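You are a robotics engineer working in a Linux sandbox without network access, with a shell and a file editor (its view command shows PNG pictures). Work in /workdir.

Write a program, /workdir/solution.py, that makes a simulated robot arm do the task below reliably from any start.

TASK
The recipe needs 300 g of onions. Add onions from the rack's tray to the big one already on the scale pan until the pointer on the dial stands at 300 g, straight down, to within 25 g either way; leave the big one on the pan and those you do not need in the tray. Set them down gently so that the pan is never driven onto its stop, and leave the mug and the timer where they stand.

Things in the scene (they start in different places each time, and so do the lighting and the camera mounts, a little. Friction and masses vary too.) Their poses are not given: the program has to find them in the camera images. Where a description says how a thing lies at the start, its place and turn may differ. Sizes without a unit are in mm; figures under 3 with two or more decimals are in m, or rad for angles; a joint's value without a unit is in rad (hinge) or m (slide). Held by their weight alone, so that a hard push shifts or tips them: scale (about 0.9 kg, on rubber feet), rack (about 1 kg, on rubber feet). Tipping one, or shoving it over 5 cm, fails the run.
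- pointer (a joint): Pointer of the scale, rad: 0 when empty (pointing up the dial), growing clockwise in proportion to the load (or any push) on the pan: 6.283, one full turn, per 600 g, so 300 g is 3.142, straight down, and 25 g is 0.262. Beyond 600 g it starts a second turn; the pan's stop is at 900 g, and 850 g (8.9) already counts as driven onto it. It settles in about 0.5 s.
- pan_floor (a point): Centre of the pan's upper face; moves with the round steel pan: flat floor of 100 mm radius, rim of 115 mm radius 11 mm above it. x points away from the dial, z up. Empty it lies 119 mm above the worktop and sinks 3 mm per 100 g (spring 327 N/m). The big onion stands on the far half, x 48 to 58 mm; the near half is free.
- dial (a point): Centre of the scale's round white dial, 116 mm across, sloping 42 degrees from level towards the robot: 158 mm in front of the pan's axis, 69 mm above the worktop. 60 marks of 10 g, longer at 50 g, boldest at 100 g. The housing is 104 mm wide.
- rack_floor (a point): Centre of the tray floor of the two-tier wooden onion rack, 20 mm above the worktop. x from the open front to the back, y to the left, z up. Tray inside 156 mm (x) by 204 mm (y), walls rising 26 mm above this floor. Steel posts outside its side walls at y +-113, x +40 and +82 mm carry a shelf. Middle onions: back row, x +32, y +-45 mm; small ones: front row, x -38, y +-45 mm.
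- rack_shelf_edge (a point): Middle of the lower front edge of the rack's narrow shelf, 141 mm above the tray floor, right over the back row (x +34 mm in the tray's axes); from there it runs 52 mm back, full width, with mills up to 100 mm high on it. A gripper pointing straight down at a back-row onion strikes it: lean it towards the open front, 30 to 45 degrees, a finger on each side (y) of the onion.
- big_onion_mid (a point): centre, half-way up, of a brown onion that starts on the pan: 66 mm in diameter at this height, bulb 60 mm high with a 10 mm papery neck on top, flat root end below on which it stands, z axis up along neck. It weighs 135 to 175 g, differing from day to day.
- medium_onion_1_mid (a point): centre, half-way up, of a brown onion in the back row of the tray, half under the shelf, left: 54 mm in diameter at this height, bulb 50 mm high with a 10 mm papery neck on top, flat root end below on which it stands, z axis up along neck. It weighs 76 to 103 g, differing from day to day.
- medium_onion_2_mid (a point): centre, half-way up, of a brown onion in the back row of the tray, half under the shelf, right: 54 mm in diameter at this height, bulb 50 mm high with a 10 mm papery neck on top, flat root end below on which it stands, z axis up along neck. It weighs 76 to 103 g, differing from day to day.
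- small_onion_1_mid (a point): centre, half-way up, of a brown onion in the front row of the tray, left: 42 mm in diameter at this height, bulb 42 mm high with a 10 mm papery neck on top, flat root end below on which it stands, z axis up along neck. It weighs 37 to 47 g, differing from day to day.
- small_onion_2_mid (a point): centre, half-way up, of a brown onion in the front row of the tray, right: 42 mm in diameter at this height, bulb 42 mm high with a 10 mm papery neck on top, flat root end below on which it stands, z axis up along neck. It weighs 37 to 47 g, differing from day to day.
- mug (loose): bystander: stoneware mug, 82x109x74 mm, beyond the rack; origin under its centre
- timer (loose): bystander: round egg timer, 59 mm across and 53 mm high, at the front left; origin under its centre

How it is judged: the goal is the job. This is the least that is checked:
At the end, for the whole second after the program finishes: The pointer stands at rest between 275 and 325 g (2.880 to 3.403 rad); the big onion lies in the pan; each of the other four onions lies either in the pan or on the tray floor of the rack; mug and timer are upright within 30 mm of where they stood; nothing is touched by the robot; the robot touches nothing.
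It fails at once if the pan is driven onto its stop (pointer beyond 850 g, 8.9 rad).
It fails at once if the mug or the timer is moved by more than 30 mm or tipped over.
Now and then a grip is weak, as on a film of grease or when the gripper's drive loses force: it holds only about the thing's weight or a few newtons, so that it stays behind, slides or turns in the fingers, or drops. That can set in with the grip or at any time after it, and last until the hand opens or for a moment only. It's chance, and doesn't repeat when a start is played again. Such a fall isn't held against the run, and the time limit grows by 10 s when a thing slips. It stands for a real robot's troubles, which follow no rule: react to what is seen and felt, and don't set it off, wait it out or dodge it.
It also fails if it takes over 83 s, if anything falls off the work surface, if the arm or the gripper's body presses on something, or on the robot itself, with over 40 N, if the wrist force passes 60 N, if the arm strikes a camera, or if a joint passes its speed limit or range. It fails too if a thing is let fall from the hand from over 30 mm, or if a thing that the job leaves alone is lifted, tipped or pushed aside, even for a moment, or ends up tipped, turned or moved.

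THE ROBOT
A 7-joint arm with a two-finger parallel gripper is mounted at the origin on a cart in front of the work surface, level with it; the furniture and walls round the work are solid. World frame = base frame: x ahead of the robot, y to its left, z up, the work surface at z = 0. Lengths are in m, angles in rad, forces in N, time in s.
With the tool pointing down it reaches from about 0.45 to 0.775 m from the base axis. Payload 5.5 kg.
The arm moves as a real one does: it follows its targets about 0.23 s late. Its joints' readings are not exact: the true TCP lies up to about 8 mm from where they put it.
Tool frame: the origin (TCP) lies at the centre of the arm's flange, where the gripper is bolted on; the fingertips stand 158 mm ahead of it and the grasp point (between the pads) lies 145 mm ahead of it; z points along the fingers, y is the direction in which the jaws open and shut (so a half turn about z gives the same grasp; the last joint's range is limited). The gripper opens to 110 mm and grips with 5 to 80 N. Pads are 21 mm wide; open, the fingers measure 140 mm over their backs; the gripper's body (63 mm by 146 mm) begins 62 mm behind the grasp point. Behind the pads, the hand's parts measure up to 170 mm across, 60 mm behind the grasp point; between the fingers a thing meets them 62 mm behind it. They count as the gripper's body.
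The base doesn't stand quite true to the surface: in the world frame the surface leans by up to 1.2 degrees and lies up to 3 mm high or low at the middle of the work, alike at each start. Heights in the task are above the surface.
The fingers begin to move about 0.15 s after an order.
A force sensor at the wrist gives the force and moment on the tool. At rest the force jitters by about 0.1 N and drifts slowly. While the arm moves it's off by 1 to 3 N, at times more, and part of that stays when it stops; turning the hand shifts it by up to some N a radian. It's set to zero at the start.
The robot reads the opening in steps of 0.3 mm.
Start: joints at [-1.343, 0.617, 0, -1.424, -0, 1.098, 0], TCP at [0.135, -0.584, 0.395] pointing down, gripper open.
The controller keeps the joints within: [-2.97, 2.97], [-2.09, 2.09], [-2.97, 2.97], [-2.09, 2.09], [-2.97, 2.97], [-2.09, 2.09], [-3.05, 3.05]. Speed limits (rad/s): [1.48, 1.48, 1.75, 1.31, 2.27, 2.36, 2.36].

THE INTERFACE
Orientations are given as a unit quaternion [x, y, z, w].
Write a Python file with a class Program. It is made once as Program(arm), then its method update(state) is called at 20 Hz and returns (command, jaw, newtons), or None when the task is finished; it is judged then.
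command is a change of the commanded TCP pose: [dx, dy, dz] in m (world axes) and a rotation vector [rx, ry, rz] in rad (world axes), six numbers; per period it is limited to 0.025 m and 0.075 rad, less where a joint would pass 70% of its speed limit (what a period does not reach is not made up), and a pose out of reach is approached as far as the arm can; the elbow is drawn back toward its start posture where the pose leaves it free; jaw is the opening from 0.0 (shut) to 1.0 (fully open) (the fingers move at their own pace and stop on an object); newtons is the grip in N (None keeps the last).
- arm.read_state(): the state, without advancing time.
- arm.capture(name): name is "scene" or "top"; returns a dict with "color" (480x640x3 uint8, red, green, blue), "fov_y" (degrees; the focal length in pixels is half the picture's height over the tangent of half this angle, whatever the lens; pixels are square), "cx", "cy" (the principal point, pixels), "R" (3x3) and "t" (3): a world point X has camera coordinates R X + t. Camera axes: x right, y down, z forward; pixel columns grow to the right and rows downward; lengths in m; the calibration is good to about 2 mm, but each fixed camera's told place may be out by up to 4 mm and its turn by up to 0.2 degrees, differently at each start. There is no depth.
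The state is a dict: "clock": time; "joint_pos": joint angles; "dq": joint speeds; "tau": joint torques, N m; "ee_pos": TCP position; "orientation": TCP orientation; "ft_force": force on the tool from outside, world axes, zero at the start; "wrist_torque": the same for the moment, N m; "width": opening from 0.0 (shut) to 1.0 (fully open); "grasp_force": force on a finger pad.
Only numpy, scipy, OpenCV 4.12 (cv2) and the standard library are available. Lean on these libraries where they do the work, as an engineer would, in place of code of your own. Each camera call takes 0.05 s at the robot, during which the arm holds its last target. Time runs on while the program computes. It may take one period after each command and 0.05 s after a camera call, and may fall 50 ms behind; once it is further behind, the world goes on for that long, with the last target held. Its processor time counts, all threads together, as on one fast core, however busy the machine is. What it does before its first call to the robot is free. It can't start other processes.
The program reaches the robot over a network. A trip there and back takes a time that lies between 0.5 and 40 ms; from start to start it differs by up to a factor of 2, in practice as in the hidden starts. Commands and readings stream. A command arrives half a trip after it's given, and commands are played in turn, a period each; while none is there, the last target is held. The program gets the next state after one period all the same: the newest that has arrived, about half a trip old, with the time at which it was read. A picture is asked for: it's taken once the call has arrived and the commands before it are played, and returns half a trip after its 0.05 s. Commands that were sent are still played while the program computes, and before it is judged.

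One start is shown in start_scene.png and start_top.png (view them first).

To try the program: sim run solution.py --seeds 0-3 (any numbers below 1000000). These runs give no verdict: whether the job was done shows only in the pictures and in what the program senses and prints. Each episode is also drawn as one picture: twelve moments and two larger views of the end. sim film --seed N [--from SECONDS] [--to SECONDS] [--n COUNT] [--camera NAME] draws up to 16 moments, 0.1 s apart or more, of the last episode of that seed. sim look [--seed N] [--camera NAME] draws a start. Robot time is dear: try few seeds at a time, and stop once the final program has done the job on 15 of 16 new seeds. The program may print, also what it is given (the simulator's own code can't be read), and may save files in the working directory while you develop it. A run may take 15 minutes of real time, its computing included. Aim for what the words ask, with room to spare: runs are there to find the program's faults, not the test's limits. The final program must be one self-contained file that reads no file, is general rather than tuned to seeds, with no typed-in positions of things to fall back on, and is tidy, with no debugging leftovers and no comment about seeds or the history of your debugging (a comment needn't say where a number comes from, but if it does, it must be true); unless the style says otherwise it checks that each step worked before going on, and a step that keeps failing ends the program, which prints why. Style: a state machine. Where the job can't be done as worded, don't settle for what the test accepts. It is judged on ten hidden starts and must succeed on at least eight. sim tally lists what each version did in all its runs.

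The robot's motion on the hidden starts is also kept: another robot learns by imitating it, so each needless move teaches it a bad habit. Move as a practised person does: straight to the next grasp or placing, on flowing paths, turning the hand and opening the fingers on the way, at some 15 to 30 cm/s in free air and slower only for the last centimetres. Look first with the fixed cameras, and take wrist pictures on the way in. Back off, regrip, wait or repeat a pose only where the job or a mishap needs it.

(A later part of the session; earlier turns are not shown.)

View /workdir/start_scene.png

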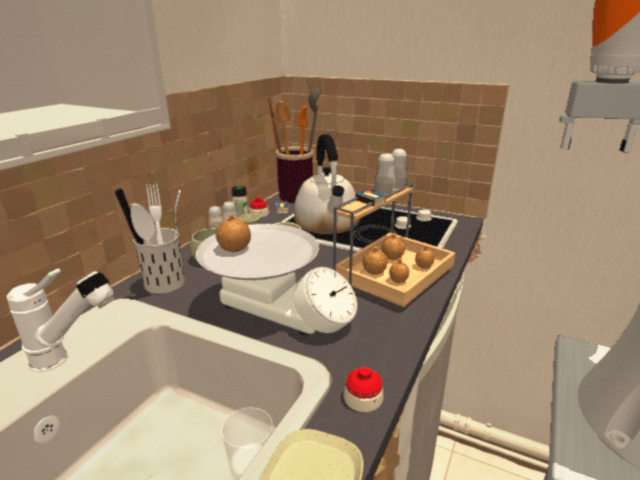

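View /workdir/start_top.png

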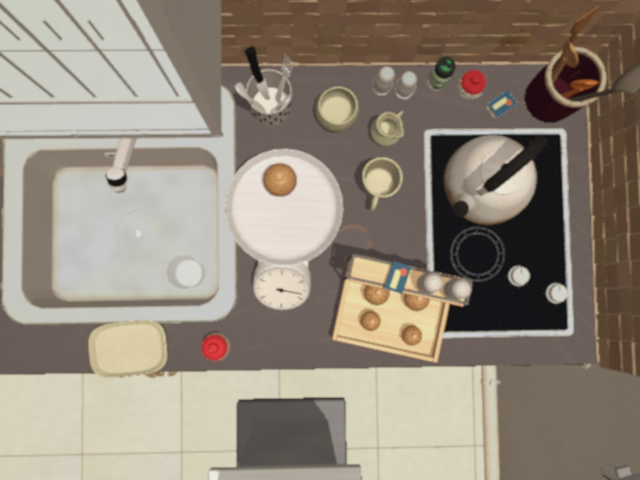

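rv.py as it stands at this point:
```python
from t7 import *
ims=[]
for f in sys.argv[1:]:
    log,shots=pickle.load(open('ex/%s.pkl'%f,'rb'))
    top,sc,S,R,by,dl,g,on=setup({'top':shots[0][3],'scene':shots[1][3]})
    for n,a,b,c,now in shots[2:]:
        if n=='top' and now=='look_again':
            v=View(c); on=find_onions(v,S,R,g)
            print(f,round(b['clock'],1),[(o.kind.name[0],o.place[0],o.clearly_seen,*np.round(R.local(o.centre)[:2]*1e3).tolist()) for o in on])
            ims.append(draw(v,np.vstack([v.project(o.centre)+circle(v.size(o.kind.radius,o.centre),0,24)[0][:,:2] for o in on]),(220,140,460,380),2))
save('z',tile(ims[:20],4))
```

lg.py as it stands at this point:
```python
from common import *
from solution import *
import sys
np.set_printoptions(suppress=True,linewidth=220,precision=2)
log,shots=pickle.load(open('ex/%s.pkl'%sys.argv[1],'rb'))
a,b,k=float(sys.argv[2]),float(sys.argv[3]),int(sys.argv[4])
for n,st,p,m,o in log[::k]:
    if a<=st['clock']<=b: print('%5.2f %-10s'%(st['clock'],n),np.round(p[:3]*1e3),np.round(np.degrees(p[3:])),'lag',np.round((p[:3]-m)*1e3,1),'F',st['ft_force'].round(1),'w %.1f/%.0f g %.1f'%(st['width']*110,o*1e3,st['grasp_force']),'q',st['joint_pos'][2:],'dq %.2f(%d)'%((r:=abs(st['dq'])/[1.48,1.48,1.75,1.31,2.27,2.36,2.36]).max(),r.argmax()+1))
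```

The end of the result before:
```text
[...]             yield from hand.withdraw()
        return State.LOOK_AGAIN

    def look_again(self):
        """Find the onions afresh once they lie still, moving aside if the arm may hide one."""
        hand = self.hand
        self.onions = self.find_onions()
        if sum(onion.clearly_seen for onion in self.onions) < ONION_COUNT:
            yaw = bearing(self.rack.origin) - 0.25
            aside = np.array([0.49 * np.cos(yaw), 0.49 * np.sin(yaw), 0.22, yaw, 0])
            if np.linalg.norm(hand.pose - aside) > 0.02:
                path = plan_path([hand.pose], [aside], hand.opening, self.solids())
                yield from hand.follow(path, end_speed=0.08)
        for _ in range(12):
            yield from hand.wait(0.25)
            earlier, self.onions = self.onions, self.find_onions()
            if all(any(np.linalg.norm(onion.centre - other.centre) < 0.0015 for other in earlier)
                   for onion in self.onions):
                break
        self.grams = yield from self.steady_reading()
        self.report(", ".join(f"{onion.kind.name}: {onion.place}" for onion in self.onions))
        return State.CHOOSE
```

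```bash
cd /workdir; python3 rv.py r0.5650 r0.5896; python3 lg.py r0.5650 17.6 20 1 | cut -c1-112
```

View /workdir/pics/z.png

```text
r0.5650 13.6 [('m', 'p', True, 60.0, 332.0), ('b', 'p', True, 144.0, 332.0), ('s', 't', True, -32.0, -44.0), ('m', 't', True, 32.0, -46.0), ('s', 't', False, 36.0, 7.0)]
r0.5650 15.5 [('m', 'p', True, 60.0, 332.0), ('b', 'p', True, 144.0, 332.0), ('s', 't', True, -32.0, -44.0), ('m', 't', True, 32.0, -46.0), ('s', 't', True, -54.0, 79.0)]
r0.5650 15.8 [('m', 'p', True, 60.0, 332.0), ('b', 'p', True, 144.0, 332.0), ('s', 't', True, -32.0, -44.0), ('m', 't', True, 32.0, -46.0), ('s', 't', True, -54.0, 79.0)]
r0.5650 19.6 [('m', 'p', True, 60.0, 332.0), ('b', 'p', True, 144.0, 332.0), ('m', 't', True, 32.0, -46.0), ('s', 't', True, -54.0, 78.0), ('s', 't', False, -69.0, 33.0)]
r0.5650 20.9 [('m', 'p', True, 60.0, 332.0), ('b', 'p', True, 144.0, 332.0), ('s', 't', True, -32.0, -42.0), ('m', 't', True, 32.0, -46.0), ('s', 't', True, -54.0, 78.0)]
r0.5650 21.2 [('m', 'p', True, 60.0, 332.0), ('b', 'p', True, 144.0, 332.0), ('s', 't', True, -32.0, -42.0), ('m', 't', True, 32.0, -46.0), ('s', 't', True, -54.0, 78.0)]
r0.5896 7.3 [('b', 'p', True, 34.0, 295.0), ('m', 't', True, 36.0, -48.0), ('s', 't', True, -43.0, 42.0), ('s', 't', True, -43.0, -50.0), ('m', 't', False, 50.0, 0.0)]
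r0.5896 9.3 [('b', 'p', True, 34.0, 295.0), ('s', 't', True, -43.0, 42.0), ('s', 't', True, -43.0, -50.0), ('m', 't', True, 35.0, -47.0), ('m', 't', False, 50.0, 0.0)]
r0.5896 9.6 [('b', 'p', True, 34.0, 295.0), ('s', 't', True, -43.0, -50.0), ('m', 't', True, 35.0, -47.0), ('s', 't', True, -43.0, 42.0), ('m', 't', False, 50.0, 0.0)]
17.60 grip       [ 457. -244.   42.] [-21.  10.] lag [ 0.6 -1.1 -7.8] F [-0.4  0.1 -0.5] w 63.0/63 g 0.0 q [ 0.0
17.65 grip       [ 457. -244.   42.] [-21.  10.] lag [ 0.2 -1.  -5.3] F [-0.1  0.4 -1.4] w 63.0/63 g 0.0 q [ 0.0
17.70 grip       [ 457. -244.   42.] [-21.  10.] lag [-0.  -0.9 -3.6] F [ 0.2  0.3 -1. ] w 63.0/0 g 0.0 q [ 0.02
17.75 grip       [ 457. -244.   42.] [-21.  10.] lag [-0.2 -0.9 -2.4] F [ 0.2  0.7 -1.1] w 63.0/0 g 0.0 q [ 0.02
17.94 grip       [ 457. -244.   42.] [-21.  10.] lag [-0.5 -0.8 -0.8] F [-0.5 -0.5  0.1] w 43.1/0 g 0.0 q [ 0.02
17.99 carry      [ 456. -244.   44.] [-21.  10.] lag [-0.9 -0.6  1.2] F [-1.   0.4  4. ] w 40.6/0 g 20.0 q [ 0.0
18.04 carry      [ 456. -244.   46.] [-21.  10.] lag [-1.3 -0.4  3.4] F [-1.5  0.5  5.7] w 40.6/0 g 20.0 q [ 0.0
18.09 carry      [ 456. -244.   48.] [-21.  10.] lag [-1.7 -0.3  6. ] F [-1.6  0.2  5. ] w 40.6/0 g 20.0 q [ 0.0
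18.14 carry      [ 455. -243.   51.] [-21.  10.] lag [-2.1 -0.1  8.8] F [-0.5  0.3 -1. ] w 40.6/0 g 15.0 q [ 0.0
18.19 carry      [ 455. -243.   55.] [-21.  10.] lag [-2.6  0.  11.7] F [-0.5  0.4 -1. ] w 41.0/0 g 2.6 q [ 0.02
18.24 carry      [ 454. -243.   59.] [-21.  10.] lag [-3.1  0.2 14.8] F [-0.5  0.3 -0.4] w 41.3/0 g 1.1 q [ 0.02
18.29 carry      [ 453. -243.   65.] [-21.  10.] lag [-3.6  0.4 18.2] F [-0.1  0.5 -0.9] w 41.3/0 g 1.0 q [ 0.02
18.34 carry      [ 452. -242.   71.] [-21.  10.] lag [-4.3  0.6 22. ] F [-0.   0.3 -0.7] w 41.3/0 g 1.0 q [ 0.02
18.39 carry      [ 451. -242.   78.] [-21.  10.] lag [-4.9  0.9 26.4] F [-0.3  1.  -0.8] w 40.6/0 g 1.0 q [ 0.02
18.44 carry      [ 449. -241.   91.] [-21.  10.] lag [-5.8  1.2 35.5] F [-0.8 -1.1  0. ] w 39.1/0 g 0.8 q [ 0.02
18.49 carry      [ 448. -241.  104.] [-21.  10.] lag [-6.7  1.6 44.8] F [ 0.1 -1.2  0.3] w 35.5/0 g 1.0 q [ 0.02
18.54 carry      [ 447. -240.  116.] [-21.  10.] lag [-6.9  2.4 51.8] F [ 0.7 -0.7 -2.7] w 29.6/0 g 0.0 q [ 0.02
18.59 recover    [ 447. -240.  116.] [-21.  10.] lag [-6.   2.1 45.1] F [ 1.4 -0.6 -2.5] w 12.8/0 g 0.0 q [ 0.02
18.64 recover    [ 447. -240.  116.] [-21.  10.] lag [-4.9  1.7 36.7] F [ 2.6  0.4 -2.1] w 4.6/0 g 0.0 q [ 0.02 
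18.69 recover    [ 447. -240.  116.] [-21.  10.] lag [-3.9  1.2 26.9] F [ 1.5 -0.1  1.5] w 1.5/0 g 0.0 q [ 0.02 
18.74 recover    [ 447. -240.  116.] [-21.  10.] lag [-3.1  0.7 18.2] F [-0.2  0.   2.1] w 0.6/0 g 0.0 q [ 0.02 
18.79 recover    [ 447. -240.  116.] [-21.  10.] lag [-2.5  0.4 11.7] F [-0.8 -0.4  2.2] w 0.3/0 g 0.0 q [ 0.02 
18.84 recover    [ 447. -240.  116.] [-21.  10.] lag [-1.9  0.   7.3] F [-0.   0.5  2.2] w 0.3/0 g 0.0 q [ 0.02 
18.89 recover    [ 447. -240.  116.] [-21.  10.] lag [-1.5 -0.2  4.4] F [0.2 1.2 1.1] w 0.3/0 g 0.0 q [ 0.02 -1.
18.94 recover    [ 447. -240.  116.] [-21.  10.] lag [-1.2 -0.4  2.6] F [-0.1  0.2  0.2] w 0.3/0 g 0.0 q [ 0.02 
18.99 recover    [ 447. -240.  116.] [-21.  10.] lag [-1.  -0.5  1.4] F [-0.   0.3 -0.2] w 0.3/0 g 0.0 q [ 0.02 
19.04 recover    [ 447. -240.  116.] [-21.  10.] lag [-0.8 -0.6  0.7] F [-0.1  0.2 -0.1] w 0.3/0 g 0.0 q [ 0.02 
19.09 recover    [ 448. -239.  116.] [-21.  10.] lag [0. 0. 0.] F [-0.2  0.3 -0.5] w 0.3/56 g 0.0 q [ 0.02 -1.94
19.14 recover    [ 448. -239.  116.] [-21.  10.] lag [ 0.  -0.  -0.3] F [-0.   0.3 -0.1] w 0.3/56 g 0.0 q [ 0.02
19.19 recover    [ 448. -239.  116.] [-21.  10.] lag [ 0.1 -0.1 -0.5] F [-0.   0.4 -0.1] w 0.3/56 g 0.0 q [ 0.02
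19.24 recover    [ 448. -239.  116.] [-21.  10.] lag [ 0.1 -0.1 -0.6] F [ 0.   0.3 -0.2] w 0.3/56 g 0.0 q [ 0.02
19.29 recover    [ 448. -239.  116.] [-21.  10.] lag [ 0.1 -0.1 -0.6] F [ 0.1  0.  -0.3] w 7.3/56 g 0.0 q [ 0.02
19.34 recover    [ 448. -239.  116.] [-21.  10.] lag [ 0.1 -0.1 -0.7] F [-0.1  0.1 -0.2] w 23.2/56 g 0.0 q [ 0.0
19.39 recover    [ 448. -239.  116.] [-21.  10.] lag [ 0.1 -0.1 -0.7] F [-0.1  0.1 -0.4] w 41.9/56 g 0.0 q [ 0.0
19.44 recover    [ 448. -239.  116.] [-21.  10.] lag [ 0.1 -0.1 -0.7] F [-0.1  0.1 -0.5] w 51.0/56 g 0.0 q [ 0.0
19.49 look_again [ 447. -240.  117.] [-21.  10.] lag [-0.7 -0.9  0.7] F [-0.1  0.1 -0.5] w 54.4/56 g 0.0 q [ 0.0
19.65 look_again [ 446. -241.  119.] [-21.  10.] lag [-1.6 -1.9  2.4] F [-0.1  0.2 -0.6] w 55.9/56 g 0.0 q [ 0.0
19.70 look_again [ 445. -242.  121.] [-22.  10.] lag [-2.8 -3.1  4.5] F [ 0.   0.1 -0.5] w 55.9/56 g 0.0 q [ 0.0
19.75 look_again [ 443. -243.  123.] [-22.   9.] lag [-4.  -4.3  6.6] F [-0.1  0.3 -0.4] w 55.9/56 g 0.0 q [ 0.0
19.80 look_again [ 442. -245.  126.] [-22.   9.] lag [-5.2 -5.6  8.9] F [ 0.1  0.1 -0.4] w 55.9/56 g 0.0 q [ 0.0
19.85 look_again [ 440. -247.  130.] [-23.   9.] lag [-6.6 -6.9 11.3] F [ 0.3 -0.1 -0.3] w 55.9/56 g 0.0 q [ 0.0
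19.90 look_again [ 437. -249.  134.] [-24.   8.] lag [-8.  -8.4 13.9] F [ 0.2  0.3 -0.6] w 55.9/56 g 0.0 q [ 0.0
19.95 look_again [ 435. -252.  139.] [-24.   8.] lag [ -9.7 -10.1  16.9] F [-0.   0.1 -0.7] w 55.9/56 g 0.0 q [ 
20.00 look_again [ 432. -255.  144.] [-25.   7.] lag [-11.6 -12.   20.3] F [-0.1  0.8 -1.1] w 55.9/56 g 0.0 q [
```

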